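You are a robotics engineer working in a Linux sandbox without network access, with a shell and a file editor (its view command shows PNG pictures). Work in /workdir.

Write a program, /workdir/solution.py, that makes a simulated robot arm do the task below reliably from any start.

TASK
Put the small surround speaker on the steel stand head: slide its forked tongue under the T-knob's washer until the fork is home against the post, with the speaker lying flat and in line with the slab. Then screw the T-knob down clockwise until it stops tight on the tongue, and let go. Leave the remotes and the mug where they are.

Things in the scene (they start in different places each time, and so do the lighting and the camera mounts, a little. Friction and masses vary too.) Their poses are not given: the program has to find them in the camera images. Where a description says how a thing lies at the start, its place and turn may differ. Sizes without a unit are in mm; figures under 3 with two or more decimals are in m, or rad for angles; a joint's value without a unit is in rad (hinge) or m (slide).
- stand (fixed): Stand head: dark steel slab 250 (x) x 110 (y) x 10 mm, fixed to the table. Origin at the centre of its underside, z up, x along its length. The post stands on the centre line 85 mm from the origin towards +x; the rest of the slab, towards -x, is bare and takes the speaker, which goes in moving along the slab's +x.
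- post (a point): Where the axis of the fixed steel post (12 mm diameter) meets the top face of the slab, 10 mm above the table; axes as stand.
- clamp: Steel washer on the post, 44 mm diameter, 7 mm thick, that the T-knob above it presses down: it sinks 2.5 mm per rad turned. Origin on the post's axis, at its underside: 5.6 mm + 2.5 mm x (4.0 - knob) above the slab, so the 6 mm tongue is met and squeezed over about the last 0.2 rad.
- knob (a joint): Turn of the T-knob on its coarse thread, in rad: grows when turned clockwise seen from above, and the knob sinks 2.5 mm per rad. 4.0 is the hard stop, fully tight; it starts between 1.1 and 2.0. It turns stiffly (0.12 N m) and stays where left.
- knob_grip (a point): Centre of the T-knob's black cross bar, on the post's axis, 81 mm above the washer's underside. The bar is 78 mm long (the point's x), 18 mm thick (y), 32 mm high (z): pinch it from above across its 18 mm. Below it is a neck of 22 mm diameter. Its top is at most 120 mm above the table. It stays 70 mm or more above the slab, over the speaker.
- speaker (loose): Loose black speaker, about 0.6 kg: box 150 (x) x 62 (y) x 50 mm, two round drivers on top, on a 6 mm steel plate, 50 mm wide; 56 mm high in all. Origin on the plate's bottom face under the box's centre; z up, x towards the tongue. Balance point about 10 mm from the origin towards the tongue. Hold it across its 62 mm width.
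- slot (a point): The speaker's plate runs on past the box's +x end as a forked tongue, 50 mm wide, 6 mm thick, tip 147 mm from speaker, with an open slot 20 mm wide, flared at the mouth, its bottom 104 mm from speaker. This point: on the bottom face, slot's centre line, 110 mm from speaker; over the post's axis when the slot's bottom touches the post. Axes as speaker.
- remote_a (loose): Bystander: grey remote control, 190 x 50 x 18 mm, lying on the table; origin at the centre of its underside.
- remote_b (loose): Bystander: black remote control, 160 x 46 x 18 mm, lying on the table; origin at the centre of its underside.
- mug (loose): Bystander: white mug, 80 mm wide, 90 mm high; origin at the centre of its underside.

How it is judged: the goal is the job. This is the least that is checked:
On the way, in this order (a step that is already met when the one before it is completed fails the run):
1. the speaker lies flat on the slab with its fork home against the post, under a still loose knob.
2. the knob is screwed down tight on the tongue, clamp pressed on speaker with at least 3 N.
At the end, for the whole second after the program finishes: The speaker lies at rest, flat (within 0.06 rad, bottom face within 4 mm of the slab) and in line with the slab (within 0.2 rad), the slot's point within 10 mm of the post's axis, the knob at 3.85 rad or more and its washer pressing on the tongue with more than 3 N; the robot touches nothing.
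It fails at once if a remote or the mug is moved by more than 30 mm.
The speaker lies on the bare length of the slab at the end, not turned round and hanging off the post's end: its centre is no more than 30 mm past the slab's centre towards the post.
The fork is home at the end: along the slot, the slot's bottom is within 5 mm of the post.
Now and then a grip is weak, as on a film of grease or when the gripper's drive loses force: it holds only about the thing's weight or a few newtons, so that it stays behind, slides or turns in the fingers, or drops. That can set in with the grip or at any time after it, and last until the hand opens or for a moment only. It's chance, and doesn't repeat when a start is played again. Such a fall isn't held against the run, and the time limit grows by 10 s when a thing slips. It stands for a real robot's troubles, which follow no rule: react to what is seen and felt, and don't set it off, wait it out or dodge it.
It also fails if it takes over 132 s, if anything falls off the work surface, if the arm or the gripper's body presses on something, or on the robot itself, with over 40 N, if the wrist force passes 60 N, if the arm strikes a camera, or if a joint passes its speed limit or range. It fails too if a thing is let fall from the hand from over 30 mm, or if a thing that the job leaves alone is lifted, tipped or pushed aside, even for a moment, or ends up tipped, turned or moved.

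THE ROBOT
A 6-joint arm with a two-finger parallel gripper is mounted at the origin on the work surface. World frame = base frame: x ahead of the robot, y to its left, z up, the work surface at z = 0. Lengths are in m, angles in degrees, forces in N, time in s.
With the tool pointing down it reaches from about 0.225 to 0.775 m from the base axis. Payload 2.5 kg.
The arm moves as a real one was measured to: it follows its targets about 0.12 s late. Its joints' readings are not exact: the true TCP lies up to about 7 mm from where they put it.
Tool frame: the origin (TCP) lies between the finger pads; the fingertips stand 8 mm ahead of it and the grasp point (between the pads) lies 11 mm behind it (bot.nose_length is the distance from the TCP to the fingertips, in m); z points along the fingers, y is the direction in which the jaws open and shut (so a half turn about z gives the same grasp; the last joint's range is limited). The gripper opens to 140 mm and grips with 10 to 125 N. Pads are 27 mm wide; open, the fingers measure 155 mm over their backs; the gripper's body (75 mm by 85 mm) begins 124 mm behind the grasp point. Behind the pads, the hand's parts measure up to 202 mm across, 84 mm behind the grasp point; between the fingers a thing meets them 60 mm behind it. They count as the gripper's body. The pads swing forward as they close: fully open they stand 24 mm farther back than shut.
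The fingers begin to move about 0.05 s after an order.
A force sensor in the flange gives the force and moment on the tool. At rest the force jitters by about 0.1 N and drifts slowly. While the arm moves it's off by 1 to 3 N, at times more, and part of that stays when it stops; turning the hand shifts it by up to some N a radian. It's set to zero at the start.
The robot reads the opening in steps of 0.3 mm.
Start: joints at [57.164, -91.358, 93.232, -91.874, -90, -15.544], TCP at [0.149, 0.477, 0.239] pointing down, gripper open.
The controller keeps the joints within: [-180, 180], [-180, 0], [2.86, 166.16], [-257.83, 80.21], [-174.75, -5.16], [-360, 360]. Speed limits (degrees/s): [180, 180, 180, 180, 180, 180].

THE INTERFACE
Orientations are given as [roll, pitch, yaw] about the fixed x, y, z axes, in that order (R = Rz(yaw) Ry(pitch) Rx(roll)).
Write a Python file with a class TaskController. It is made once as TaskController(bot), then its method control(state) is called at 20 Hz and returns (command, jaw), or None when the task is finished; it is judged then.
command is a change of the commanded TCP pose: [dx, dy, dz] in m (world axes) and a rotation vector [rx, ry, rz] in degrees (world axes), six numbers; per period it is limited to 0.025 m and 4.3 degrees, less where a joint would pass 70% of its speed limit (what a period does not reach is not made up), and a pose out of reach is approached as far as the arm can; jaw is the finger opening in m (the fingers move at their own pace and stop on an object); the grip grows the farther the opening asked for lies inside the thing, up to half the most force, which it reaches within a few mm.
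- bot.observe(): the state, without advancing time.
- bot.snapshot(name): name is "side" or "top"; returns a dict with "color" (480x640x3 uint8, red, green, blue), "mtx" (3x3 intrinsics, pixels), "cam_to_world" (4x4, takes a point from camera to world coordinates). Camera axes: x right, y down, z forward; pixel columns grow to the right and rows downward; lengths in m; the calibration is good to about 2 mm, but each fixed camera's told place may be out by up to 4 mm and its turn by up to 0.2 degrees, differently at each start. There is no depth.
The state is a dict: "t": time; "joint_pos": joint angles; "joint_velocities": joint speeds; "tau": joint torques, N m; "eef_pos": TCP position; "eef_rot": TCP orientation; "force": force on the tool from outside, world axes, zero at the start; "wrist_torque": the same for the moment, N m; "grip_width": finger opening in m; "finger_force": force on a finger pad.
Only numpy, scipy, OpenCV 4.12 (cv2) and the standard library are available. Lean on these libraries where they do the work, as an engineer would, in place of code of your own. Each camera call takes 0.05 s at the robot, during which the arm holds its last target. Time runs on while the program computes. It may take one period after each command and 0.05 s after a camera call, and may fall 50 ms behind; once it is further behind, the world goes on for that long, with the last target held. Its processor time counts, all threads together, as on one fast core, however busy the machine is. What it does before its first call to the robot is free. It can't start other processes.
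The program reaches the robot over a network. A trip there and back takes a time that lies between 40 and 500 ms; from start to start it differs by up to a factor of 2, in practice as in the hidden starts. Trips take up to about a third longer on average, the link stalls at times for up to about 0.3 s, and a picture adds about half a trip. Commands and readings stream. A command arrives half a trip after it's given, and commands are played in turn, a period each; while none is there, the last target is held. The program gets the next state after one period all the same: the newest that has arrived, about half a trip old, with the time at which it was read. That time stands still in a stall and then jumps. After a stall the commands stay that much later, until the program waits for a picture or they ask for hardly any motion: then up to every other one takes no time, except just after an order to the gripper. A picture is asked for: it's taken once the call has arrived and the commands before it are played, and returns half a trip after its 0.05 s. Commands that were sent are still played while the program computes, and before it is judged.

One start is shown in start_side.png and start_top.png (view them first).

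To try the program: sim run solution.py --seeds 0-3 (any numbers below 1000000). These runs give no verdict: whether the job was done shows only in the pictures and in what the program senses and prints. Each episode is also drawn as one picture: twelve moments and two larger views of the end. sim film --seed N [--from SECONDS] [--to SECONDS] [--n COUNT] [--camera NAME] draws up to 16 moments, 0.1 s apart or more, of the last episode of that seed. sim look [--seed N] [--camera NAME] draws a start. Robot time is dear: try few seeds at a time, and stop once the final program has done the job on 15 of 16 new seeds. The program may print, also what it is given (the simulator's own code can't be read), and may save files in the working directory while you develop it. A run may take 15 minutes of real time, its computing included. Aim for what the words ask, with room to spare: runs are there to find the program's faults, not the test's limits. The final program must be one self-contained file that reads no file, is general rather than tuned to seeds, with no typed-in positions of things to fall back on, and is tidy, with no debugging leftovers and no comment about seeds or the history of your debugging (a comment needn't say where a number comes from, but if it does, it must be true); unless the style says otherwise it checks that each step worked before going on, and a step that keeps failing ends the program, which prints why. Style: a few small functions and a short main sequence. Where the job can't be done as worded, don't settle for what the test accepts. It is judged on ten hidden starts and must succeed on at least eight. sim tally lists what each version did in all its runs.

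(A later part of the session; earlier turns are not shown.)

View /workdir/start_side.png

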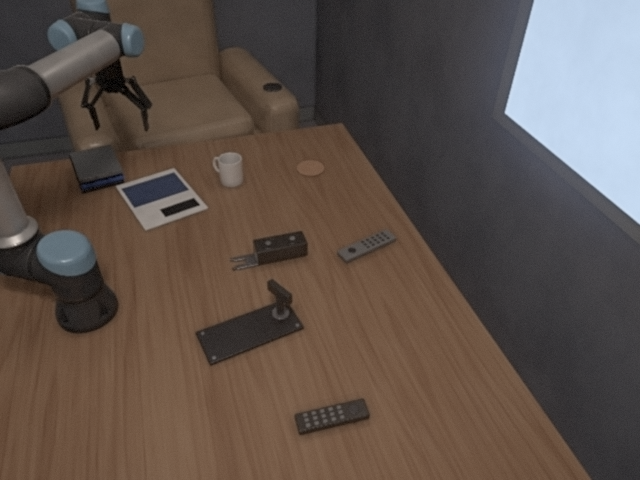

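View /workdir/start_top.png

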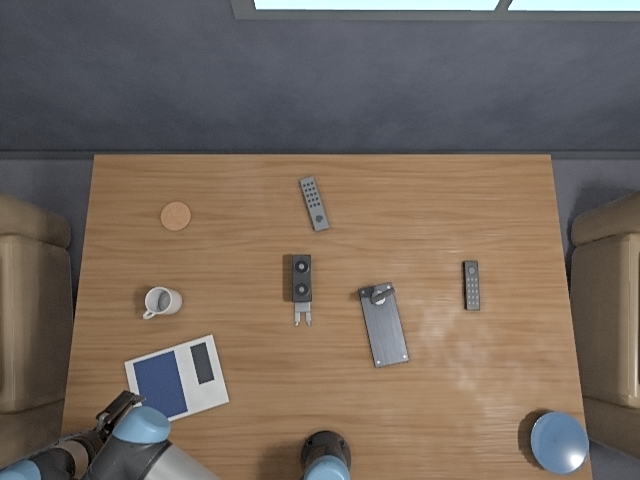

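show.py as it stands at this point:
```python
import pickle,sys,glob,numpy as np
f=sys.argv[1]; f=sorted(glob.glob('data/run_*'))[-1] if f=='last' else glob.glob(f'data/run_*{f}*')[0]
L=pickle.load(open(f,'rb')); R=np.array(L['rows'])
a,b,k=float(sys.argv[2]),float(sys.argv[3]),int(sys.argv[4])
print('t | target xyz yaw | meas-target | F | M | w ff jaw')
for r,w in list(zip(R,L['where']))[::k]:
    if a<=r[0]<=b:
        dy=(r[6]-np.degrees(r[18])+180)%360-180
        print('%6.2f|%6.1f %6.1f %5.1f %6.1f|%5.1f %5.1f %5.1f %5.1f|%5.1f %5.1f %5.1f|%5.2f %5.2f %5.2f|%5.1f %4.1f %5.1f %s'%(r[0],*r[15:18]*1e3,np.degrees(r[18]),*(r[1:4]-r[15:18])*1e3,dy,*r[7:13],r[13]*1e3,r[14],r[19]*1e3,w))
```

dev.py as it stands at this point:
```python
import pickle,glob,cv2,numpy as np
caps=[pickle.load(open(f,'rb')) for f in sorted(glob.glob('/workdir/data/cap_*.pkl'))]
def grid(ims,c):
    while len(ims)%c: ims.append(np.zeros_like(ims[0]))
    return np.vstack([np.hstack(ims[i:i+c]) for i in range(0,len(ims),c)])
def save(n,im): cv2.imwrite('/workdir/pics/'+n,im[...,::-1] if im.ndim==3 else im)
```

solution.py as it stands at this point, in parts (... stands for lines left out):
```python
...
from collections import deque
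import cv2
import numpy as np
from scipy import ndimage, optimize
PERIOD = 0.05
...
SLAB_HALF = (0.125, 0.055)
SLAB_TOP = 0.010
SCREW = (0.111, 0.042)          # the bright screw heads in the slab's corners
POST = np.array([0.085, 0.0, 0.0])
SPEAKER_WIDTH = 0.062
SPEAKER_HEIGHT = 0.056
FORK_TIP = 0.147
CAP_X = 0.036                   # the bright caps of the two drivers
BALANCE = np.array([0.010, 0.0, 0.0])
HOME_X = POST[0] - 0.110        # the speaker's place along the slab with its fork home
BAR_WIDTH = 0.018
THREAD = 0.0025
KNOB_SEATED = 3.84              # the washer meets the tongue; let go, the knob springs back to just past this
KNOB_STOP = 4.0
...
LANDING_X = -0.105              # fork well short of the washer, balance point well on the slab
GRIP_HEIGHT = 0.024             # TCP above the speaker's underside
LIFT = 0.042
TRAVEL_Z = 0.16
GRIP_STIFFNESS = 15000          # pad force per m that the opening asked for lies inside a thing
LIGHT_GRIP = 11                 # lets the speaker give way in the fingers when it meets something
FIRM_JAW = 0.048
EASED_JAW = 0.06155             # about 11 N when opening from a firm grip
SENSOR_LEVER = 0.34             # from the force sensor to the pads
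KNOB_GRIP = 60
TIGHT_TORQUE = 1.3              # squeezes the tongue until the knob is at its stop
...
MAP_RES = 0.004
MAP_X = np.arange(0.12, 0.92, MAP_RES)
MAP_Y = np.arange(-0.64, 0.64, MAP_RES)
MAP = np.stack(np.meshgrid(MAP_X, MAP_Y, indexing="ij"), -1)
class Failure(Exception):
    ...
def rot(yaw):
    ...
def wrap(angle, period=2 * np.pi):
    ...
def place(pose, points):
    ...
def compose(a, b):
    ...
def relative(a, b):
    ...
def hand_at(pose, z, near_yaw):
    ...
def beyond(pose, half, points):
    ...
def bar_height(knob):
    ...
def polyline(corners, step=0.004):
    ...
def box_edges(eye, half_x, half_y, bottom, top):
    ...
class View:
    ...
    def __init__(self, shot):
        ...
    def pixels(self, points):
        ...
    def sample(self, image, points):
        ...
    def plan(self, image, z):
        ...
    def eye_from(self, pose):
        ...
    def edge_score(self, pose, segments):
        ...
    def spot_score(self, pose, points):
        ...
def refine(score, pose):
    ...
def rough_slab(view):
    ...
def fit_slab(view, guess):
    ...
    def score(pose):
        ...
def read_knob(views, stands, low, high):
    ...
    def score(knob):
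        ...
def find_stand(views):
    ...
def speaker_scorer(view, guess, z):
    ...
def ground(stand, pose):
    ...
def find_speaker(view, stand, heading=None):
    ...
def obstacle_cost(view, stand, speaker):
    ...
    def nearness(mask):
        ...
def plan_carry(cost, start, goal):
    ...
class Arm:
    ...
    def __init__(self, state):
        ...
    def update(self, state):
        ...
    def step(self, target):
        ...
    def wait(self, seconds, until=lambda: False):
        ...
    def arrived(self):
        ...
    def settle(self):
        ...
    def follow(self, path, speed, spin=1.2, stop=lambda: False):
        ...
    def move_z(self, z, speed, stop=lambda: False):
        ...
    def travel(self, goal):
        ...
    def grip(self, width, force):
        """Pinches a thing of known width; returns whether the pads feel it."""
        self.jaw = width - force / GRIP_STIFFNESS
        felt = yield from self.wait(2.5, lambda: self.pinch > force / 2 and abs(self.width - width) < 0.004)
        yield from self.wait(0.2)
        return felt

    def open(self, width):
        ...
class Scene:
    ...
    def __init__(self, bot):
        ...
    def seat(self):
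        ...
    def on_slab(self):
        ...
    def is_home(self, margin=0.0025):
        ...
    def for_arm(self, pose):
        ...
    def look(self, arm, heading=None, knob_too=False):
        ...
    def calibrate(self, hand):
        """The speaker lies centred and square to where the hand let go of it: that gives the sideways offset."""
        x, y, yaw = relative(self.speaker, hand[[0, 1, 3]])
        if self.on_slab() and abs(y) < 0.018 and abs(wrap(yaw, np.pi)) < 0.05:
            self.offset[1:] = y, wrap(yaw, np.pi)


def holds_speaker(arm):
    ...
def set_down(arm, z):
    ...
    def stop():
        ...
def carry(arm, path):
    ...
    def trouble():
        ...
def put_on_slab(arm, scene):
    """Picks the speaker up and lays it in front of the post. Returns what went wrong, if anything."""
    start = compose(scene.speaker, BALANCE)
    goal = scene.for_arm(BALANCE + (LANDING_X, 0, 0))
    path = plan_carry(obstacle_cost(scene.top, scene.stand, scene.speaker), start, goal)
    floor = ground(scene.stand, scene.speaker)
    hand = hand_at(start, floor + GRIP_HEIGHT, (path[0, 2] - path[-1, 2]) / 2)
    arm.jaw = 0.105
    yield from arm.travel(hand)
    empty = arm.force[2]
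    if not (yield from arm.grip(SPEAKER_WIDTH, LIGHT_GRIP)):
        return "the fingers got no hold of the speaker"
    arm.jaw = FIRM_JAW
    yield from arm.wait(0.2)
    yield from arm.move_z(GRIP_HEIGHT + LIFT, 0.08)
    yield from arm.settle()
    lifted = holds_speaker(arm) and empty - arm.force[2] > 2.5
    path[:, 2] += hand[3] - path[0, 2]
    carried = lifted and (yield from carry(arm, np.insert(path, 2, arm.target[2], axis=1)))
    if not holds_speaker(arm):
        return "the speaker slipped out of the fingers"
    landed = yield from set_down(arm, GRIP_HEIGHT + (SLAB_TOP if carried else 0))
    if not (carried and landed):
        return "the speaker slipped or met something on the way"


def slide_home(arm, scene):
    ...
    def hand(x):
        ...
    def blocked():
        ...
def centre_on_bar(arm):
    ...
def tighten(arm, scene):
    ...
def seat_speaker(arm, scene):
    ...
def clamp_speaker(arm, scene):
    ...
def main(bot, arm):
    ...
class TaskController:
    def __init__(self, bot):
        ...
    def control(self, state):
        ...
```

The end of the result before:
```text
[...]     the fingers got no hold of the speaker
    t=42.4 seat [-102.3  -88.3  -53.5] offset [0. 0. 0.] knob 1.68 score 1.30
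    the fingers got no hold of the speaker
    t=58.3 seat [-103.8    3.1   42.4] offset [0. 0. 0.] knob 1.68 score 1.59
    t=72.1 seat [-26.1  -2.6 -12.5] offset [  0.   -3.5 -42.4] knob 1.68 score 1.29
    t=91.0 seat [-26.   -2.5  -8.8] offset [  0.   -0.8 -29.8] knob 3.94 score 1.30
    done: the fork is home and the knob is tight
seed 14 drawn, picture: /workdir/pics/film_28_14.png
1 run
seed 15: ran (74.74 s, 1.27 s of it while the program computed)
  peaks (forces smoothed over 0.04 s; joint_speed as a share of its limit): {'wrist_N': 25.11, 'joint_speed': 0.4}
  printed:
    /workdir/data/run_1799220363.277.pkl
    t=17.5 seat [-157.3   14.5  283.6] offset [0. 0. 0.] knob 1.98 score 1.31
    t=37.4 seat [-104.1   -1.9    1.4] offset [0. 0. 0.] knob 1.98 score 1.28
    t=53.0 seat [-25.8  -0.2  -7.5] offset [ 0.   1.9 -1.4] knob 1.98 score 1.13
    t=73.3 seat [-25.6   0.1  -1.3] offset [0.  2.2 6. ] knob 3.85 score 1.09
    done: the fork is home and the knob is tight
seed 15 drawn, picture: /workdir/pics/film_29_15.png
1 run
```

```bash
cd /workdir; python3 show.py 0290.436 24 28 4 | cut -c1-150; python3 show.py 0290.436 45.5 50 4 | cut -c1-150
```

```text
t | target xyz yaw | meas-target | F | M | w ff jaw
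 24.07| 371.2   81.1  24.0   11.5| -0.1  -0.0  10.5   0.0|  0.4   0.9  -0.9|-0.00 -0.01 -0.00|105.1  0.0 105.0 seat_speaker/put_on_slab/travel/settle/
 24.27| 371.2   81.1  24.0   11.5| -0.1  -0.0   0.5   0.0| -0.3   0.9  -1.0|-0.01 -0.00  0.00|105.1  0.0 105.0 seat_speaker/put_on_slab/travel/settle/
 24.47| 371.2   81.1  24.0   11.5| -0.0  -0.0  -0.0  -0.0| -0.2   0.5   0.1|-0.00 -0.01  0.00|105.1  0.0  61.3 seat_speaker/put_on_slab/grip/wait/step
 24.68| 371.2   81.1  24.0   11.5| -0.0  -0.0  -0.0  -0.0| -0.8   0.6  -0.4| 0.01 -0.01  0.00|105.1  0.0  61.3 seat_speaker/put_on_slab/grip/wait/step
 24.81| 371.2   81.1  24.0   11.5|  0.0  -0.0  -0.0   0.0| -0.5   0.8  -0.6|-0.00 -0.02  0.01| 86.7  0.0  61.3 seat_speaker/put_on_slab/grip/wait/step
 25.06| 371.2   81.1  24.0   11.5|  0.8  -0.7   0.7  -0.0| -1.2  -3.8  11.8|-1.44  0.22  0.04| 67.1 59.3  61.3 seat_speaker/put_on_slab/grip/wait/step
 25.26| 371.2   81.1  24.0   11.5|  0.9  -0.7   0.7  -0.0| -1.0  -4.1  11.6|-1.43  0.22  0.05| 67.1 59.3  61.3 seat_speaker/put_on_slab/grip/wait/step
 25.38| 371.2   81.1  24.0   11.5|  0.8  -0.7   0.7  -0.0| -1.2  -4.1  11.7|-1.43  0.21  0.05| 67.1 59.3  61.3 seat_speaker/put_on_slab/grip/wait/step
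 25.68| 371.2   81.1  24.0   11.5|  0.9  -0.7   0.7  -0.0| -1.5  -4.5  11.6|-1.43  0.22  0.05| 67.1 59.3  61.3 seat_speaker/put_on_slab/grip/wait/step
 25.86| 371.2   81.1  24.0   11.5|  0.9  -0.7   0.7  -0.0| -1.4  -3.8  11.8|-1.43  0.21  0.05| 67.1 59.3  61.3 seat_speaker/put_on_slab/grip/wait/step
 26.07| 371.2   81.1  24.0   11.5|  0.9  -0.7   0.7  -0.0| -1.1  -4.1  12.0|-1.43  0.22  0.04| 67.1 59.3  61.3 seat_speaker/put_on_slab/grip/wait/step
 26.27| 371.2   81.1  24.0   11.5|  0.9  -0.7   0.7  -0.0| -1.0  -4.0  11.6|-1.42  0.22  0.04| 67.1 59.3  61.3 seat_speaker/put_on_slab/grip/wait/step
 26.46| 371.2   81.1  24.0   11.5|  0.9  -0.7   0.7  -0.0| -1.2  -4.2  11.7|-1.43  0.22  0.04| 67.1 59.3  61.3 seat_speaker/put_on_slab/grip/wait/step
 26.65| 371.2   81.1  24.0   11.5|  0.9  -0.7   0.7  -0.0| -1.4  -4.2  11.6|-1.43  0.22  0.04| 67.1 59.3  61.3 seat_speaker/put_on_slab/grip/wait/step
 26.87| 371.2   81.1  24.0   11.5|  0.9  -0.7   0.7  -0.0| -1.1  -4.1  11.4|-1.43  0.22  0.04| 67.1 59.3  61.3 seat_speaker/put_on_slab/grip/wait/step
 27.07| 371.2   81.1  24.0   11.5|  0.9  -0.7   0.7  -0.0| -1.0  -3.9  11.6|-1.43  0.22  0.05| 67.1 59.3  61.3 seat_speaker/put_on_slab/grip/wait/step
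 27.27| 371.2   81.1  24.0   11.5|  0.8  -0.7   0.7  -0.0| -1.2  -4.1  11.5|-1.44  0.22  0.05| 67.1 59.3  95.0 seat_speaker/open/wait/step
 27.46| 371.2   81.1  24.0   11.5|  0.3  -0.2   0.2  -0.0|  0.4   0.6   0.2| 0.03  0.03 -0.01| 75.0  0.0  95.0 seat_speaker/open/wait/step
 27.66| 371.2   81.1  39.5   11.5| -0.0  -0.0 -15.5   0.0| -0.1   0.9   0.2| 0.00  0.00 -0.00| 95.1  0.0  95.0 seat_speaker/_l2/look/travel/move_z/fol
 27.88| 371.2   81.1  79.6   11.5| -0.1  -0.0 -54.9  -0.0| -0.1   1.0  -0.8| 0.01  0.01 -0.00| 95.1  0.0  95.0 seat_speaker/_l2/look/travel/move_z/fol
t | target xyz yaw | meas-target | F | M | w ff jaw
 45.59| 373.4   72.8  27.6    9.4|  0.1  -0.1  67.1   0.0| -0.3   1.3   0.7| 0.01  0.01 -0.00|105.1  0.0 105.0 seat_speaker/put_on_slab/travel/move_z/
 45.80| 373.4   72.8  24.0    9.4|  0.2  -0.1  40.9  -0.0| -0.2   2.2   1.4| 0.00 -0.00 -0.00|105.1  0.0 105.0 seat_speaker/put_on_slab/travel/settle/
 45.98| 373.4   72.8  24.0    9.4|  0.0  -0.0  16.7   0.0| -0.0   1.0  -0.0| 0.01  0.01 -0.01|105.1  0.0 105.0 seat_speaker/put_on_slab/travel/settle/
 46.16| 373.4   72.8  24.0    9.4| -0.2  -0.0   2.2   0.0|  0.0   0.4   0.3| 0.00  0.00 -0.01|105.1  0.0 105.0 seat_speaker/put_on_slab/travel/settle/
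 46.41| 373.4   72.8  24.0    9.4| -0.0  -0.0  -0.0   0.0| -0.2   0.7  -0.1| 0.01  0.00 -0.00|105.1  0.0 105.0 seat_speaker/put_on_slab/travel/settle/
 46.59| 373.4   72.8  24.0    9.4| -0.0  -0.0  -0.0   0.0| -0.5   0.6  -0.0| 0.01  0.01 -0.00|105.1  0.0  61.3 seat_speaker/put_on_slab/grip/wait/step
 46.80| 373.4   72.8  24.0    9.4|  0.0  -0.0  -0.0   0.0|  0.0   0.7  -0.1| 0.00 -0.01 -0.01| 95.1  0.0  61.3 seat_speaker/put_on_slab/grip/wait/step
 46.96| 373.4   72.8  24.0    9.4|  0.5  -0.2   0.4   0.0| -3.7   0.2  11.1|-0.37  1.00 -0.06| 63.5 57.5  61.3 seat_speaker/put_on_slab/grip/wait/step
 47.21| 373.4   72.8  24.0    9.4|  0.4  -0.2   0.4   0.0| -2.8  -0.1   8.8|-0.41  0.60 -0.05| 63.5 58.4  48.0 seat_speaker/put_on_slab/wait/step
 47.38| 373.4   72.8  26.3    9.4|  0.5  -0.3  -1.9   0.0| -2.6   0.1   9.1|-0.41  0.60 -0.04| 63.5 58.4  48.0 seat_speaker/put_on_slab/move_z/follow/
 47.58| 373.4   72.8  39.3    9.4|  0.4  -0.2 -14.9   0.0| -2.8  -0.1   9.3|-0.42  0.65 -0.05| 63.5 59.7  48.0 seat_speaker/put_on_slab/move_z/follow/
 47.80| 373.4   72.8  54.5    9.4| -0.5   0.1 -28.4   0.0| -0.2   0.2  -7.0|-0.01  0.02 -0.00| 63.2 61.4  48.0 seat_speaker/put_on_slab/move_z/follow/
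 47.94| 373.4   72.8  65.2    9.4| -0.6   0.1 -31.4   0.0| -0.3   0.9  -6.9|-0.02  0.01  0.00| 63.2 61.5  48.0 seat_speaker/put_on_slab/move_z/follow/
 48.17| 373.4   72.8  66.0    9.4| -0.5   0.1 -16.7   0.0| -0.9   0.3  -7.4|-0.03  0.01  0.01| 63.2 61.5  48.0 seat_speaker/put_on_slab/settle/wait/st
 48.41| 373.4   72.8  66.0    9.4| -0.3   0.0  -2.8   0.0| -0.3   0.4  -6.6|-0.02  0.00  0.00| 63.2 61.5  48.0 seat_speaker/put_on_slab/settle/wait/st
 48.61| 373.4   72.8  66.0    9.4| -0.4   0.0  -0.5   0.0|  0.3   0.7  -7.3|-0.02  0.01 -0.02| 63.2 61.5  48.0 seat_speaker/put_on_slab/settle/wait/st
 48.78| 360.7   75.2  66.0    9.4| 12.3  -2.3  -0.4   0.0|  0.2   0.8  -6.8|-0.02  0.00 -0.02| 63.2 61.5  48.0 seat_speaker/put_on_slab/carry/follow/s
 49.00| 331.5   81.2  66.0    9.4| 41.0  -8.3  -0.4   0.0|  1.3   0.0  -6.7|-0.04 -0.13 -0.01| 63.2 61.5  48.0 seat_speaker/put_on_slab/carry/follow/s
 49.21| 301.3   88.8  66.0    9.4| 58.1 -13.4  -0.4  -0.0|  0.6   0.3  -6.8|-0.07 -0.22 -0.01| 63.2 61.5  48.0 seat_speaker/put_on_slab/carry/follow/s
 49.40| 271.9   98.9  66.0    9.8| 60.9 -17.9  -0.3  -0.3| -1.3   2.3  -7.0| 0.09  0.44  0.00| 63.2 61.5  48.0 seat_speaker/put_on_slab/carry/follow/s
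 49.59| 249.8  118.5  66.0   11.2| 58.6 -31.6  -0.3  -1.7|  0.8   0.7  -7.4|-0.05 -0.03 -0.00| 63.2 61.5  48.0 seat_speaker/put_on_slab/carry/follow/s
 49.81| 272.9  137.5  66.0   12.5|  3.8 -40.3  -0.2  -2.8| -0.7   0.1  -7.2|-0.07  0.03 -0.00| 63.2 61.5  48.0 seat_speaker/put_on_slab/carry/follow/s
```

```bash
cd /workdir; python3 - <<'E'
s=open('solution.py').read()
def rep(a,b):
    global s
    assert s.count(a)==1,a
    s=s.replace(a,b)
rep("abs(self.width - width) < 0.004","self.width < width + 0.016")
rep("""    arm.jaw = FIRM_JAW
""","""    if arm.width > SPEAKER_WIDTH + 0.0015:
        across = rot(hand[3])[:, 1]
        away = across * np.sign(across @ (start - scene.stand)[:2])
        yield from arm.follow(arm.target + (*(0.04 * away), 0.002, 0), 0.03)
        return "the speaker leaned on the slab's edge and was drawn off it"
    arm.jaw = FIRM_JAW
""")
rep("self.offset[1:] = y, wrap(yaw, np.pi)","self.offset[1:] = y, np.clip(wrap(yaw, np.pi), -0.02, 0.02)")
open('solution.py','w').write(s)
E
(cat solution.py logtail.py; echo "SHIFT=np.array([0.01,-0.058,0.0])"; cat inj2.py) > inj_e.py; sim run inj_e.py --seeds 14; sed -n '/^# -* the steps/,$p' solution.py
```

```text
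seed 14: ran (92.82 s, 1.85 s of it while the program computed)
  peaks (forces smoothed over 0.04 s; joint_speed as a share of its limit): {'wrist_N': 26.93, 'joint_speed': 0.55}
  printed:
    /workdir/data/run_1799220445.646.pkl
    t=20.5 seat [-92.6 -79.2 -16.6] offset [0. 0. 0.] knob 1.68 score 1.31
    t=31.3 seat [ -93.9 -114.9    5.7] offset [0. 0. 0.] knob 1.68 score 1.50
    the speaker leaned on the slab's edge and was drawn off it
    t=41.9 seat [ -93.6 -126.6   33.2] offset [0. 0. 0.] knob 1.68 score 1.49
    the speaker slipped out of the fingers
    t=58.6 seat [-103.4    1.2   -5.9] offset [0. 0. 0.] knob 1.68 score 1.58
    t=72.1 seat [-25.5  -0.2  -3.3] offset [ 0.  -1.2  5.9] knob 1.68 score 1.28
    t=91.4 seat [-25.5  -0.2  -1. ] offset [ 0.  -1.   9.2] knob 3.94 score 1.33
    done: the fork is home and the knob is tight
seed 14 drawn, picture: /workdir/pics/film_30_14.png
1 run
# ---------------------------------------------------------------- the steps

class Scene:
    """What the cameras last showed, and how far the arm's frame is off the top camera's at the stand."""

    def __init__(self, bot):
        self.bot = bot
        views = [View(bot.snapshot(name)) for name in ("top", "side")]
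        self.top = views[0]
        self.stands, self.knob = find_stand(views)
        self.stand = self.stands[0]
        self.speaker = find_speaker(self.top, self.stand)
        self.offset = np.zeros(3)

    @property
    def seat(self):
        """The speaker's pose on the stand."""
        return relative(self.stand, self.speaker)

    def on_slab(self):
        x, y, yaw = self.seat
        return -0.125 < x < 0 and abs(y) < 0.025 and abs(yaw) < 0.3

    def is_home(self, margin=0.0025):
        slot = relative(POST, compose(self.seat, np.array([0.110, 0, 0])))
        return abs(slot[0]) < margin and abs(slot[1]) < 0.007 and abs(self.seat[2]) < 0.08

    def for_arm(self, pose):
        """A pose on the stand, in the arm's frame."""
        return compose(self.stand, pose + self.offset)

    def look(self, arm, heading=None, knob_too=False):
        yield from arm.travel(np.append(arm.lookout[:3], arm.target[3]))
        self.top = View(self.bot.snapshot("top"))
        self.speaker = find_speaker(self.top, self.stand, heading)
        if knob_too:
            views = [self.top, View(self.bot.snapshot("side"))]
            self.knob = read_knob(views, self.stands, max(1.05, self.knob - 0.2), KNOB_STOP + 0.16)[0]

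    def calibrate(self, hand):
        """The speaker lies centred and square to where the hand let go of it: that gives the sideways offset."""
        x, y, yaw = relative(self.speaker, hand[[0, 1, 3]])
        if self.on_slab() and abs(y) < 0.018 and abs(wrap(yaw, np.pi)) < 0.05:
            self.offset[1:] = y, np.clip(wrap(yaw, np.pi), -0.02, 0.02)


def holds_speaker(arm):
    return arm.width > SPEAKER_WIDTH - 0.006 and arm.pinch > 0.5


def set_down(arm, z):
    """Lowers the speaker in a light grip until it bears on something near hand height z; returns whether it did."""
    arm.jaw = EASED_JAW
    yield from arm.wait(0.2)
    hanging = arm.force[2]

    def stop():
        return arm.force[2] - hanging > 11 or not holds_speaker(arm)

    stopped = (yield from arm.move_z(z + 0.005, 0.025, stop)) or (yield from arm.move_z(z - 0.012, 0.004, stop))
    stopped = stopped or (yield from arm.wait(1.0, stop))
    return stopped and holds_speaker(arm)


def carry(arm, path):
    """Stops early if the speaker drops, sinks onto something or meets something; returns whether it got there."""
    loaded, usual = arm.force[2], arm.force.copy()

    def trouble():
        usual[:] += 0.05 * (arm.force - usual)
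        return not holds_speaker(arm) or arm.force[2] - loaded > 4.5 or np.linalg.norm(arm.force - usual) > 10

    cut_short = yield from arm.follow(path, 0.16, 0.9, trouble)
    if cut_short and holds_speaker(arm):
        yield from arm.follow(arm.pose, 0.16, 0.9)      # back to where the trouble was felt
    yield from arm.settle()
    return not cut_short


def put_on_slab(arm, scene):
    """Picks the speaker up and lays it in front of the post. Returns what went wrong, if anything."""
    start = compose(scene.speaker, BALANCE)
    goal = scene.for_arm(BALANCE + (LANDING_X, 0, 0))
    path = plan_carry(obstacle_cost(scene.top, scene.stand, scene.speaker), start, goal)
    floor = ground(scene.stand, scene.speaker)
    hand = hand_at(start, floor + GRIP_HEIGHT, (path[0, 2] - path[-1, 2]) / 2)
    arm.jaw = 0.105
    yield from arm.travel(hand)
    empty = arm.force[2]
    if not (yield from arm.grip(SPEAKER_WIDTH, LIGHT_GRIP)):
        return "the fingers got no hold of the speaker"
    if arm.width > SPEAKER_WIDTH + 0.0015:
        across = rot(hand[3])[:, 1]
        away = across * np.sign(across @ (start - scene.stand)[:2])
        yield from arm.follow(arm.target + (*(0.04 * away), 0.002, 0), 0.03)
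        return "the speaker leaned on the slab's edge and was drawn off it"
    arm.jaw = FIRM_JAW
    yield from arm.wait(0.2)
    yield from arm.move_z(GRIP_HEIGHT + LIFT, 0.08)
    yield from arm.settle()
    lifted = holds_speaker(arm) and empty - arm.force[2] > 2.5
    path[:, 2] += hand[3] - path[0, 2]
    carried = lifted and (yield from carry(arm, np.insert(path, 2, arm.target[2], axis=1)))
    if not holds_speaker(arm):
        return "the speaker slipped out of the fingers"
    landed = yield from set_down(arm, GRIP_HEIGHT + (SLAB_TOP if carried else 0))
    if not (carried and landed):
        return "the speaker slipped or met something on the way"


def slide_home(arm, scene):
    """Lines the speaker up on the slab and pushes it until the post is felt. Returns what went wrong, if anything."""
    def hand(x):
        return hand_at(scene.for_arm(BALANCE + (x, 0, 0)), SLAB_TOP + GRIP_HEIGHT, arm.target[3])

    arm.jaw = 0.095
    yield from arm.travel(hand_at(scene.for_arm(compose(scene.seat, BALANCE)), SLAB_TOP + GRIP_HEIGHT, arm.target[3]))
    if not (yield from arm.grip(SPEAKER_WIDTH, LIGHT_GRIP)):
        return "the fingers got no hold of the speaker"
    x = scene.seat[0]
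    if x + FORK_TIP < POST[0] + 0.01:       # the post is not in the slot yet: line up short of it
        x = min(x, POST[0] - FORK_TIP - 0.015)
    ahead = np.append(rot(scene.stand[2])[:, 0], 0)
    rest = arm.force.copy()

    def blocked():
        return (rest - arm.force) @ ahead > 8 or np.linalg.norm(rest - arm.force) > 25

    yield from arm.follow(hand(x), 0.02, 0.2)
    felt = ((yield from arm.follow(hand(max(x, HOME_X - 0.003)), 0.025, stop=blocked))
            or (yield from arm.follow(hand(HOME_X + 0.008), 0.003, stop=blocked))
            or (yield from arm.wait(1.0, blocked)))
    if not felt:
        return "the post was not felt"


def centre_on_bar(arm):
    """Closes slowly until a pad touches the bar, and shifts the hand by the gap left at the other pad."""
    rest, across = arm.force.copy(), rot(arm.target[3])[:, 1]
    for _ in range(round(10 / PERIOD)):
        push = (arm.force - rest)[:2] @ across
        gap = arm.width - BAR_WIDTH
        if abs(push) > 3 or gap < 0.002 or arm.pinch > 8:
            arm.jaw = arm.width
            shift = np.sign(push) * across * gap / 2 if abs(push) > 3 else np.zeros(2)
            yield from arm.follow(arm.target + (*shift, 0, 0), 0.03)
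            return
        arm.jaw = max(min(arm.jaw - 0.0006, arm.width), arm.width - 0.007, BAR_WIDTH)
        yield from arm.step(arm.target)


def tighten(arm, scene):
    """Screws the knob down, yielding to side forces, until it stops. Returns what went wrong, if anything."""
    knob = min(scene.knob, KNOB_SEATED)
    arm.jaw = 0.056
    yield from arm.travel(hand_at(scene.for_arm(POST - (0, 0, knob)), bar_height(knob), np.pi / 2))
    rest, rest_twist = arm.force.copy(), arm.twist
    zero_yaw = arm.target[3] + knob     # the pinch squares the bar to the hand, so the hand's yaw tells the turn
    yield from centre_on_bar(arm)
    if not (yield from arm.grip(BAR_WIDTH, KNOB_GRIP)):
        return "the fingers got no hold of the knob"
    rate = 0.0
    while knob < KNOB_STOP + 0.45:
        if arm.twist - rest_twist > TIGHT_TORQUE:
            felt_at = zero_yaw - arm.pose[3]
            yield from arm.follow(np.append(arm.target[:3], arm.pose[3]), 0.02, 0.3)
            return None if felt_at > KNOB_SEATED else "the knob jammed early"
        if arm.width > BAR_WIDTH + 0.008:
            return "the knob slipped in the fingers"
        force = arm.force - rest
        if np.linalg.norm(force) > 35:
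            return "the knob pushed the hand aside"
        rate = min(rate + 0.06, np.clip(2 * (KNOB_STOP - 0.05 - knob), 0.1, 0.55))
        knob += rate * PERIOD
        give = (force - np.clip(force, -2, 2)) * (8e-5, 8e-5, 2e-5)
        yield from arm.step(arm.target + PERIOD * np.append(give - (0, 0, THREAD * rate), -rate))
    return "the knob's stop was not felt"


def seat_speaker(arm, scene):
    for _ in range(7):
        sliding = scene.on_slab()
        problem = yield from (slide_home if sliding else put_on_slab)(arm, scene)
        hand = arm.target.copy()
        yield from arm.open(0.095)
        yield from scene.look(arm, scene.stand[2] if sliding else None)
        if problem:
            print(problem)
        else:
            scene.calibrate(hand)
        if scene.is_home():
            return
    raise Failure("the fork keeps failing to get home")


def clamp_speaker(arm, scene):
    for _ in range(4):
        problem = yield from tighten(arm, scene)
        yield from arm.open(max(0.056, arm.width + 0.02))
        yield from scene.look(arm, scene.stand[2], knob_too=True)
        if not scene.is_home(margin=0.005):
            raise Failure("the speaker moved while the knob was turned")
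        if not problem and scene.knob > KNOB_SEATED - 0.15:     # the pictures tell the turn to about 0.1 rad
            return
        print(problem or "the knob is seen short of its stop")
    raise Failure("the knob keeps failing to get tight")


def main(bot, arm):
    try:
        scene = Scene(bot)
        yield from seat_speaker(arm, scene)
        yield from clamp_speaker(arm, scene)
        print("done: the fork is home and the knob is tight")
    except Failure as reason:
        print("giving up:", reason)


class TaskController:
    def __init__(self, bot):
        self.arm = Arm(bot.observe())
        self.job = main(bot, self.arm)

    def control(self, state):
        self.arm.update(state)
        return next(self.job, None)
```

```bash
cd /workdir; python3 show.py 0445.646 35 38.5 2 | cut -c1-150
```

```text
t | target xyz yaw | meas-target | F | M | w ff jaw
 35.08| 387.3   49.2  24.0   12.8| -0.2   0.0   2.5  -0.0| -0.6   1.3  -0.6| 0.00 -0.00  0.01|105.1  0.0 105.0 seat_speaker/put_on_slab/travel/settle/
 35.19| 387.3   49.2  24.0   12.8| -0.1  -0.0   0.4   0.0| -0.7   0.7  -0.1| 0.01 -0.00  0.01|105.1  0.0 105.0 seat_speaker/put_on_slab/travel/settle/
 35.27| 387.3   49.2  24.0   12.8| -0.1  -0.0   0.0   0.0| -1.2   0.9  -0.1| 0.01  0.01  0.01|105.1  0.0 105.0 seat_speaker/put_on_slab/travel/settle/
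 35.38| 387.3   49.2  24.0   12.8| -0.0  -0.0  -0.0   0.0| -0.8   1.0   0.5| 0.01 -0.00  0.00|105.1  0.0  61.3 seat_speaker/put_on_slab/grip/wait/step
 35.43| 387.3   49.2  24.0   12.8|  0.0  -0.0  -0.0   0.0| -0.7   0.5   0.2| 0.01  0.01  0.00|105.1  0.0  61.3 seat_speaker/put_on_slab/grip/wait/step
 35.59| 387.3   49.2  24.0   12.8| -0.0  -0.0  -0.0   0.0| -0.5   0.2  -0.1| 0.01  0.01  0.01|105.1  0.0  61.3 seat_speaker/put_on_slab/grip/wait/step
 35.61| 387.3   49.2  24.0   12.8| -0.0  -0.0  -0.0   0.0| -0.8   0.6   0.2| 0.01  0.00  0.01|105.1  0.0  61.3 seat_speaker/put_on_slab/grip/wait/step
 35.79| 387.3   49.2  24.0   12.8|  0.0  -0.0  -0.0  -0.0| -0.7   0.7   0.1| 0.01 -0.01  0.01| 68.1  0.0  61.3 seat_speaker/put_on_slab/grip/wait/step
 35.89| 387.3   49.2  24.0   12.8|  0.1  -0.1   0.1  -0.0| -2.1  -0.1   3.9|-0.08  0.24  0.04| 61.7 11.7  61.3 seat_speaker/put_on_slab/grip/wait/step
 35.99| 387.3   49.2  24.0   12.8|  0.2  -0.1   0.2   0.0| -2.1  -0.1   4.1|-0.07  0.24  0.04| 61.7 11.7  61.3 seat_speaker/put_on_slab/grip/wait/step
 36.10| 387.3   49.2  24.0   12.8|  0.1  -0.1   0.1  -0.0| -2.0  -0.2   4.2|-0.08  0.24  0.05| 61.7 11.7  48.0 seat_speaker/put_on_slab/wait/step
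 36.18| 387.3   49.2  24.0   12.8|  0.2  -0.1   0.2  -0.0| -1.5  -0.3   4.1|-0.07  0.23  0.04| 61.7 11.7  48.0 seat_speaker/put_on_slab/wait/step
 36.27| 387.3   49.2  26.3   12.8|  0.2  -0.1  -2.1   0.0| -1.7  -0.2   4.3|-0.07  0.24  0.04| 61.7 11.7  48.0 seat_speaker/put_on_slab/move_z/follow/
 36.39| 387.3   49.2  31.6   12.8|  0.5  -0.1  -7.2   0.0| -2.3   0.6  10.4| 0.09  0.60  0.04| 60.2 62.7  48.0 seat_speaker/put_on_slab/move_z/follow/
 36.50| 387.3   49.2  39.3   12.8|  0.5  -0.1 -14.8   0.0| -1.1   0.6   7.1| 0.01  0.12  0.14| 60.2 63.1  48.0 seat_speaker/put_on_slab/move_z/follow/
 36.58| 387.3   49.2  46.9   12.8|  0.3  -0.1 -22.5   0.0| -0.7   0.6   0.4| 0.01 -0.21 -0.02| 60.7 42.6  48.0 seat_speaker/put_on_slab/move_z/follow/
 36.70| 387.3   49.2  54.5   12.8| -0.3  -0.0 -28.5  -0.0|  0.5   0.2  -3.0|-0.16 -0.06 -0.02| 60.9 30.7  48.0 seat_speaker/put_on_slab/move_z/follow/
 36.79| 387.3   49.2  61.4   12.8| -0.3  -0.0 -31.1  -0.0|  0.0   0.3  -3.4|-0.20 -0.05 -0.01| 60.9 27.5  48.0 seat_speaker/put_on_slab/move_z/follow/
 36.89| 387.3   49.2  65.2   12.8| -0.1  -0.1 -28.1  -0.0|  0.1   0.7  -2.8|-0.14 -0.03 -0.02| 60.9 23.2  48.0 seat_speaker/put_on_slab/move_z/follow/
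 36.96| 387.3   49.2  66.0   12.8| -0.1  -0.1 -23.9  -0.0| -0.0   0.4  -2.0|-0.11 -0.01 -0.03| 60.9 20.6  48.0 seat_speaker/put_on_slab/settle/wait/st
 37.09| 387.3   49.2  66.0   12.8| -0.1  -0.1 -13.7  -0.0|  0.2  -0.2  -3.0|-0.16 -0.04 -0.01| 60.2 30.9  48.0 seat_speaker/put_on_slab/settle/wait/st
 37.20| 387.3   49.2  66.0   12.8|  0.0   0.3  -6.3   0.0|  1.0   0.1  -0.0|-0.06 -0.26 -0.00| 49.7  0.0  48.0 seat_speaker/put_on_slab/settle/wait/st
 37.29| 387.3   49.2  66.0   12.8|  0.1  -0.0  -2.2   0.0| -0.7   0.0   0.0|-0.00 -0.01  0.01| 47.9  0.0  48.0 seat_speaker/put_on_slab/settle/wait/st
 37.39| 387.3   49.2  66.0   12.8|  0.1  -0.0  -0.4   0.0| -0.3   0.2  -0.2|-0.00 -0.00 -0.00| 47.9  0.0  48.0 seat_speaker/put_on_slab/settle/wait/st
 37.48| 387.3   49.2  66.0   12.8|  0.0  -0.0  -0.1   0.0| -0.4   0.5  -0.5|-0.00  0.00 -0.00| 47.9  0.0  48.0 seat_speaker/put_on_slab/settle/wait/st
 37.58| 387.3   49.2  66.0   12.8|  0.0  -0.0  -0.0   0.0| -0.3   0.1  -0.7|-0.00  0.00  0.00| 47.9  0.0  95.0 seat_speaker/open/wait/step
 37.68| 387.3   49.2  66.0   12.8| -0.0  -0.0  -0.0   0.0| -0.0   0.2  -0.5|-0.00 -0.00 -0.00| 47.9  0.0  95.0 seat_speaker/open/wait/step
 37.79| 387.3   49.2  66.0   12.8|  0.0  -0.0   0.0   0.0| -0.3   0.2  -0.5| 0.00 -0.00 -0.00| 47.9  0.0  95.0 seat_speaker/open/wait/step
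 37.88| 387.3   49.2  66.0   12.8| -0.0  -0.0  -0.0   0.0| -0.2   0.4  -0.5| 0.00  0.00 -0.00| 55.8  0.0  95.0 seat_speaker/open/wait/step
 37.98| 387.3   49.2  66.0   12.8|  0.0  -0.0  -0.0   0.0| -0.0   0.7  -0.3|-0.00  0.01  0.00| 82.9  0.0  95.0 seat_speaker/open/wait/step
 38.10| 387.3   49.2  70.4   12.8| -0.0  -0.0  -4.4   0.0| -0.3   0.5  -0.4|-0.00 -0.01  0.00| 94.9  0.0  95.0 seat_speaker/_l2/look/travel/move_z/fol
 38.17| 387.3   49.2  80.7   12.8|  0.0  -0.0 -14.7   0.0| -0.3   0.6  -0.3|-0.00 -0.00  0.00| 95.1  0.0  95.0 seat_speaker/_l2/look/travel/move_z/fol
 38.28| 387.3   49.2  96.8   12.8| -0.0  -0.0 -30.9   0.0| -0.3   0.4  -0.5| 0.00  0.00 -0.00| 95.1  0.0  95.0 seat_speaker/_l2/look/travel/move_z/fol
 38.36| 387.3   49.2 118.9   12.8| -0.1  -0.0 -52.7   0.0|  0.0  -0.2  -0.6| 0.00 -0.01  0.00| 95.1  0.0  95.0 seat_speaker/_l2/look/travel/move_z/fol
 38.49| 387.3   49.2 138.0   12.8| -0.2   0.0 -67.1   0.0| -0.1   1.6  -1.2| 0.00 -0.00 -0.00| 95.1  0.0  95.0 seat_speaker/_l2/look/travel/move_z/fol
```

```bash
cd /workdir; sim run solution.py --seeds 100-107 | grep -v -e printed:
```

```text
seed 100: ran (62.6 s, 0.95 s of it while the program computed)
  peaks (forces smoothed over 0.04 s; joint_speed as a share of its limit): {'wrist_N': 25.51, 'joint_speed': 0.52}
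    done: the fork is home and the knob is tight
seed 101: ran (62.03 s, 1.01 s of it while the program computed)
  peaks (forces smoothed over 0.04 s; joint_speed as a share of its limit): {'wrist_N': 26.87, 'joint_speed': 0.46}
    done: the fork is home and the knob is tight
seed 102: ran (60.24 s, 0.97 s of it while the program computed)
  peaks (forces smoothed over 0.04 s; joint_speed as a share of its limit): {'wrist_N': 24.16, 'joint_speed': 0.51}
    done: the fork is home and the knob is tight
seed 103: ran (62.96 s, 0.95 s of it while the program computed)
  peaks (forces smoothed over 0.04 s; joint_speed as a share of its limit): {'wrist_N': 26.55, 'joint_speed': 0.46}
    done: the fork is home and the knob is tight
seed 104: ran (57.47 s, 0.93 s of it while the program computed)
  peaks (forces smoothed over 0.04 s; joint_speed as a share of its limit): {'wrist_N': 23.08, 'joint_speed': 0.44}
    done: the fork is home and the knob is tight
seed 105: ran (61.31 s, 1.07 s of it while the program computed)
  peaks (forces smoothed over 0.04 s; joint_speed as a share of its limit): {'wrist_N': 26.4, 'joint_speed': 0.5}
    done: the fork is home and the knob is tight
seed 106: ran (71.46 s, 1.23 s of it while the program computed)
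  peaks (forces smoothed over 0.04 s; joint_speed as a share of its limit): {'wrist_N': 24.51, 'joint_speed': 0.55}
    the speaker slipped out of the fingers
    done: the fork is home and the knob is tight
seed 107: ran (62.74 s, 0.91 s of it while the program computed)
  peaks (forces smoothed over 0.04 s; joint_speed as a share of its limit): {'wrist_N': 23.18, 'joint_speed': 0.4}
    done: the fork is home and the knob is tight
seed 100 drawn, picture: /workdir/pics/film_38_100.png
seed 101 drawn, picture: /workdir/pics/film_38_101.png
seed 102 drawn, picture: /workdir/pics/film_38_102.png
seed 103 drawn, picture: /workdir/pics/film_38_103.png
seed 104 drawn, picture: /workdir/pics/film_38_104.png
seed 105 drawn, picture: /workdir/pics/film_38_105.png
seed 106 drawn, picture: /workdir/pics/film_38_106.png
seed 107 drawn, picture: /workdir/pics/film_38_107.png
8 run
```

```bash
cd /workdir; sim run solution.py --seeds 108-115 | grep -v -e printed: -e drawn; sim tally | tail -5; python3 - <<'E'
from dev import *
ims=[]
for s in range(100,116):
    im=cv2.imread(glob.glob(f'pics/film_*_{s}.png')[0])[...,::-1][675:]
    a=np.ascontiguousarray(cv2.resize(im[110:400,720:1050],None,fx=1.45,fy=1.45,interpolation=cv2.INTER_CUBIC)); cv2.putText(a,str(s),(5,20),0,.7,(255,255,0),2); ims.append(a)
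save('ends.png',grid(ims,4))
E
```

View /workdir/pics/ends.png

```text
seed 108: ran (57.98 s, 1.1 s of it while the program computed)
  peaks (forces smoothed over 0.04 s; joint_speed as a share of its limit): {'wrist_N': 30.72, 'joint_speed': 0.46}
    done: the fork is home and the knob is tight
seed 109: ran (59.19 s, 0.88 s of it while the program computed)
  peaks (forces smoothed over 0.04 s; joint_speed as a share of its limit): {'wrist_N': 29.24, 'joint_speed': 0.5}
    done: the fork is home and the knob is tight
seed 110: ran (55.83 s, 1.01 s of it while the program computed)
  peaks (forces smoothed over 0.04 s; joint_speed as a share of its limit): {'wrist_N': 29.42, 'joint_speed': 0.56}
    done: the fork is home and the knob is tight
seed 111: ran (61.19 s, 0.95 s of it while the program computed)
  peaks (forces smoothed over 0.04 s; joint_speed as a share of its limit): {'wrist_N': 29.04, 'joint_speed': 0.54}
    done: the fork is home and the knob is tight
seed 112: ran (55.38 s, 0.9 s of it while the program computed)
  peaks (forces smoothed over 0.04 s; joint_speed as a share of its limit): {'wrist_N': 25.22, 'joint_speed': 0.47}
    done: the fork is home and the knob is tight
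seed 113: ran (63.61 s, 1.01 s of it while the program computed)
  peaks (forces smoothed over 0.04 s; joint_speed as a share of its limit): {'wrist_N': 24.79, 'joint_speed': 0.41}
    done: the fork is home and the knob is tight
seed 114: ran (56.88 s, 1.01 s of it while the program computed)
  peaks (forces smoothed over 0.04 s; joint_speed as a share of its limit): {'wrist_N': 24.86, 'joint_speed': 0.53}
    done: the fork is home and the knob is tight
seed 115: ran (60.8 s, 0.89 s of it while the program computed)
  peaks (forces smoothed over 0.04 s; joint_speed as a share of its limit): {'wrist_N': 25.72, 'joint_speed': 0.54}
    done: the fork is home and the knob is tight
8 run
version 10, inj_d.py: 1 runs, on seeds 13; peak wrist force 24 N, highest fall 7 mm, largest shift of a thing to be left alone 0 mm
version 11, inj_e.py: 1 runs, on seeds 14; peak wrist force 29 N, highest fall 0 mm, largest shift of a thing to be left alone 0 mm
version 12, inj_f.py: 1 runs, on seeds 15; peak wrist force 25 N, highest fall 0 mm, largest shift of a thing to be left alone 0 mm
version 13, inj_e.py: 1 runs, on seeds 14; peak wrist force 27 N, highest fall 1 mm, largest shift of a thing to be left alone 0 mm
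version 14, solution.py as it stands: 16 runs, on seeds 100-115; peak wrist force 31 N, highest fall 16 mm, largest shift of a thing to be left alone 0 mm
```

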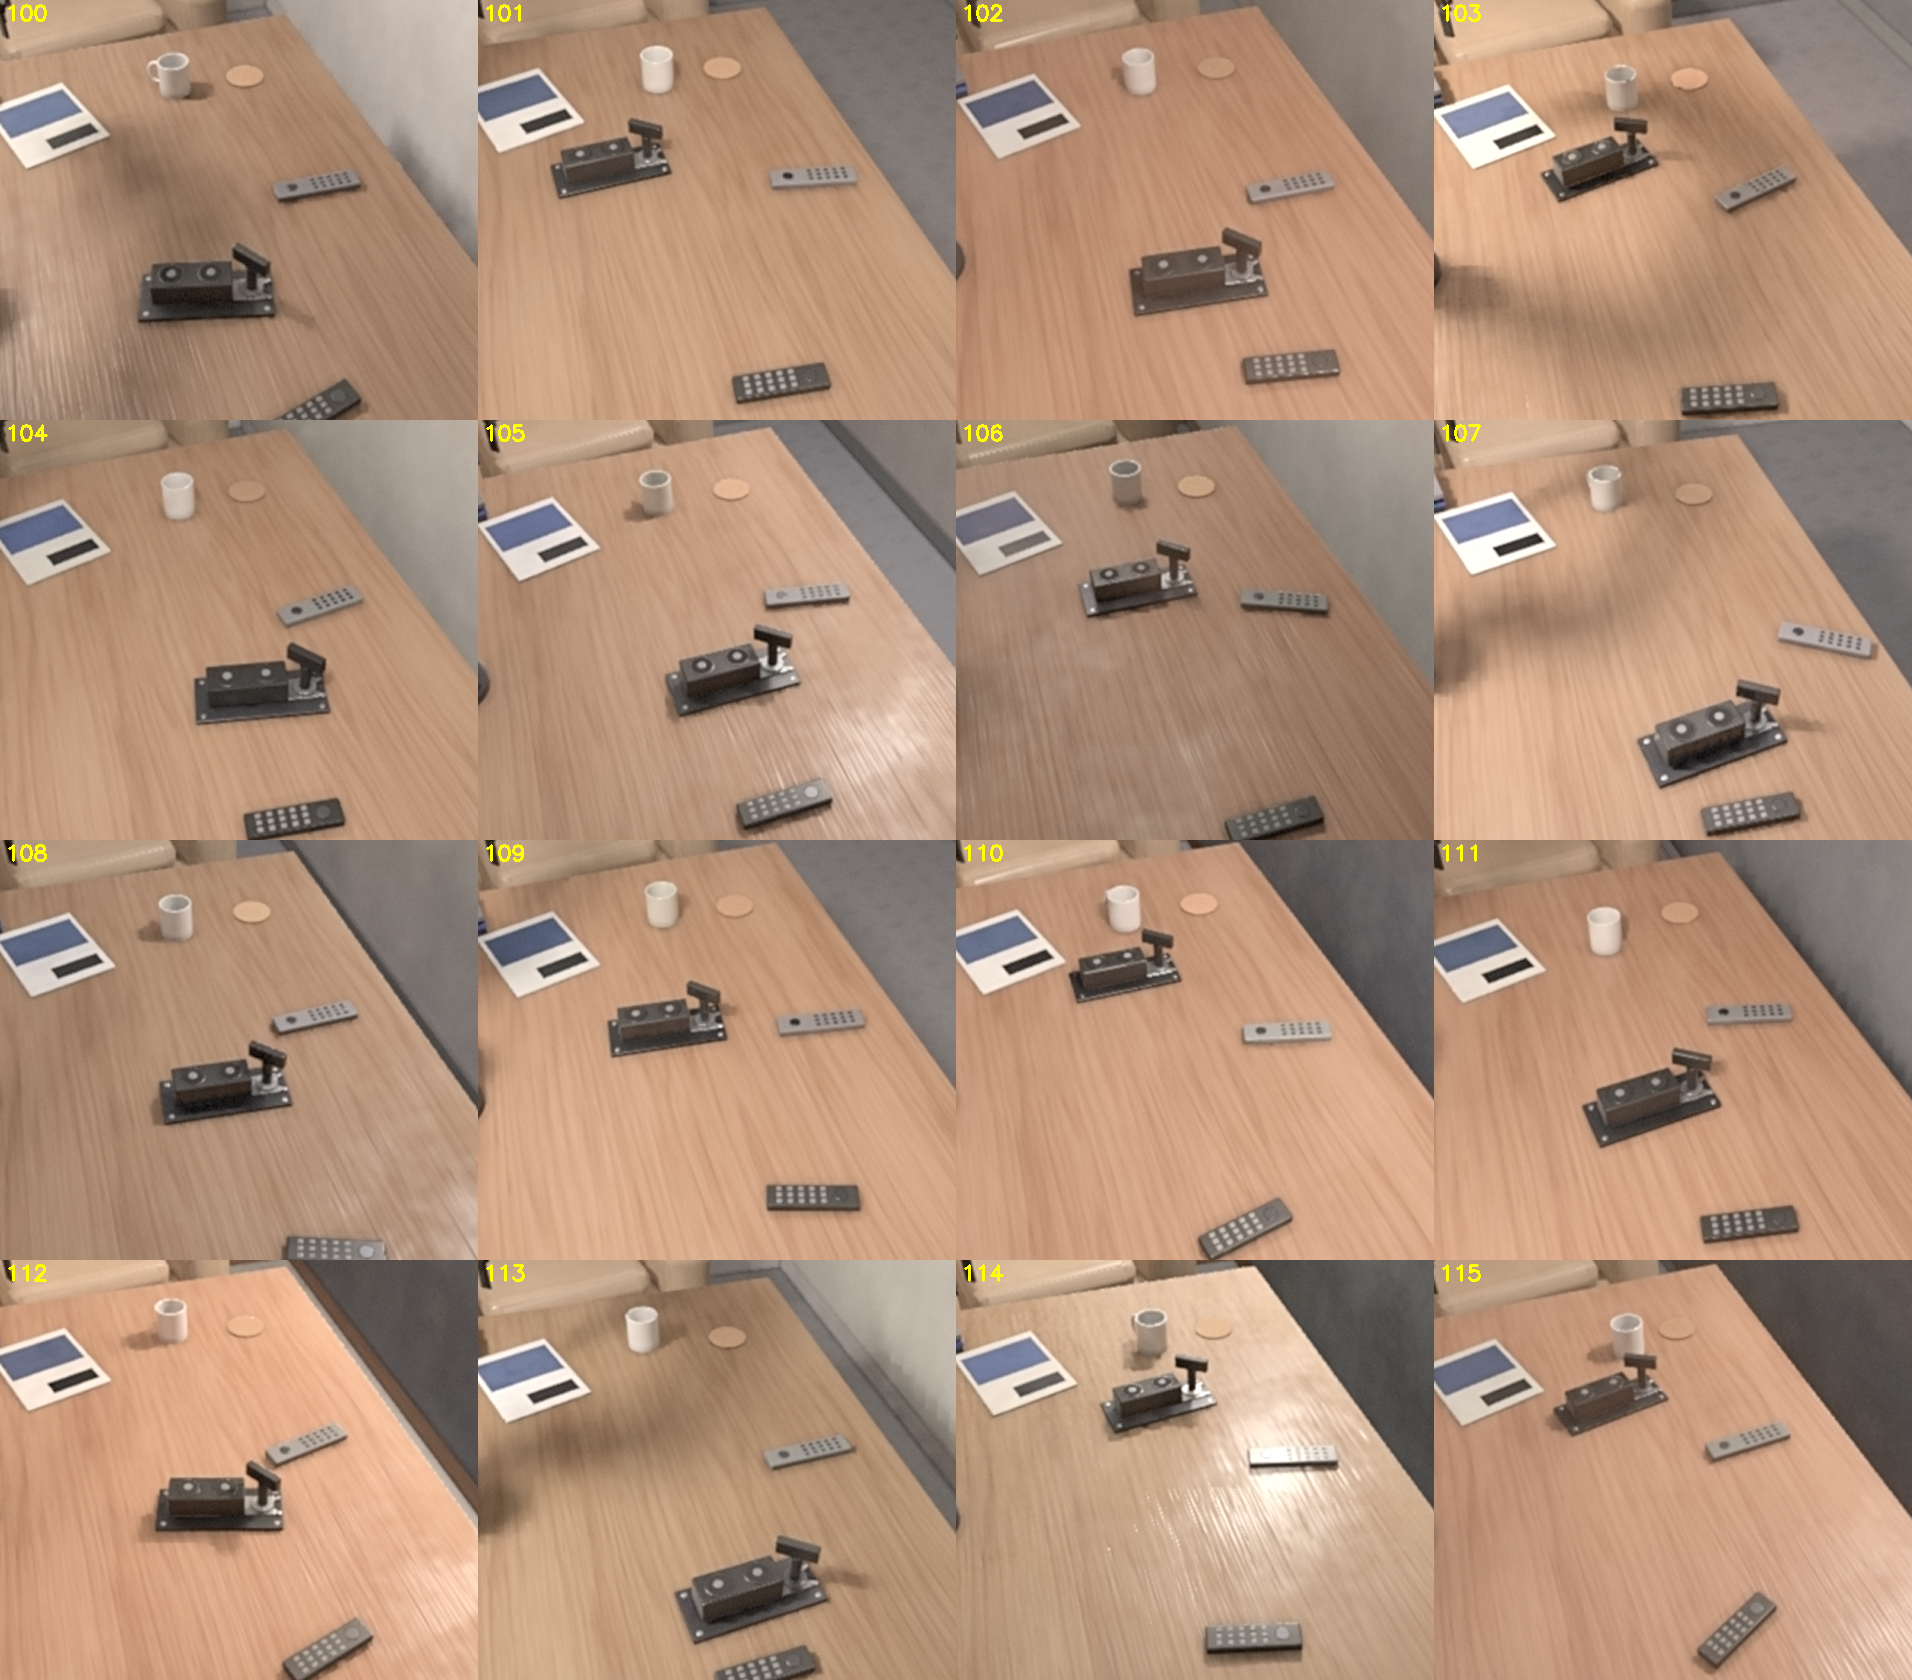

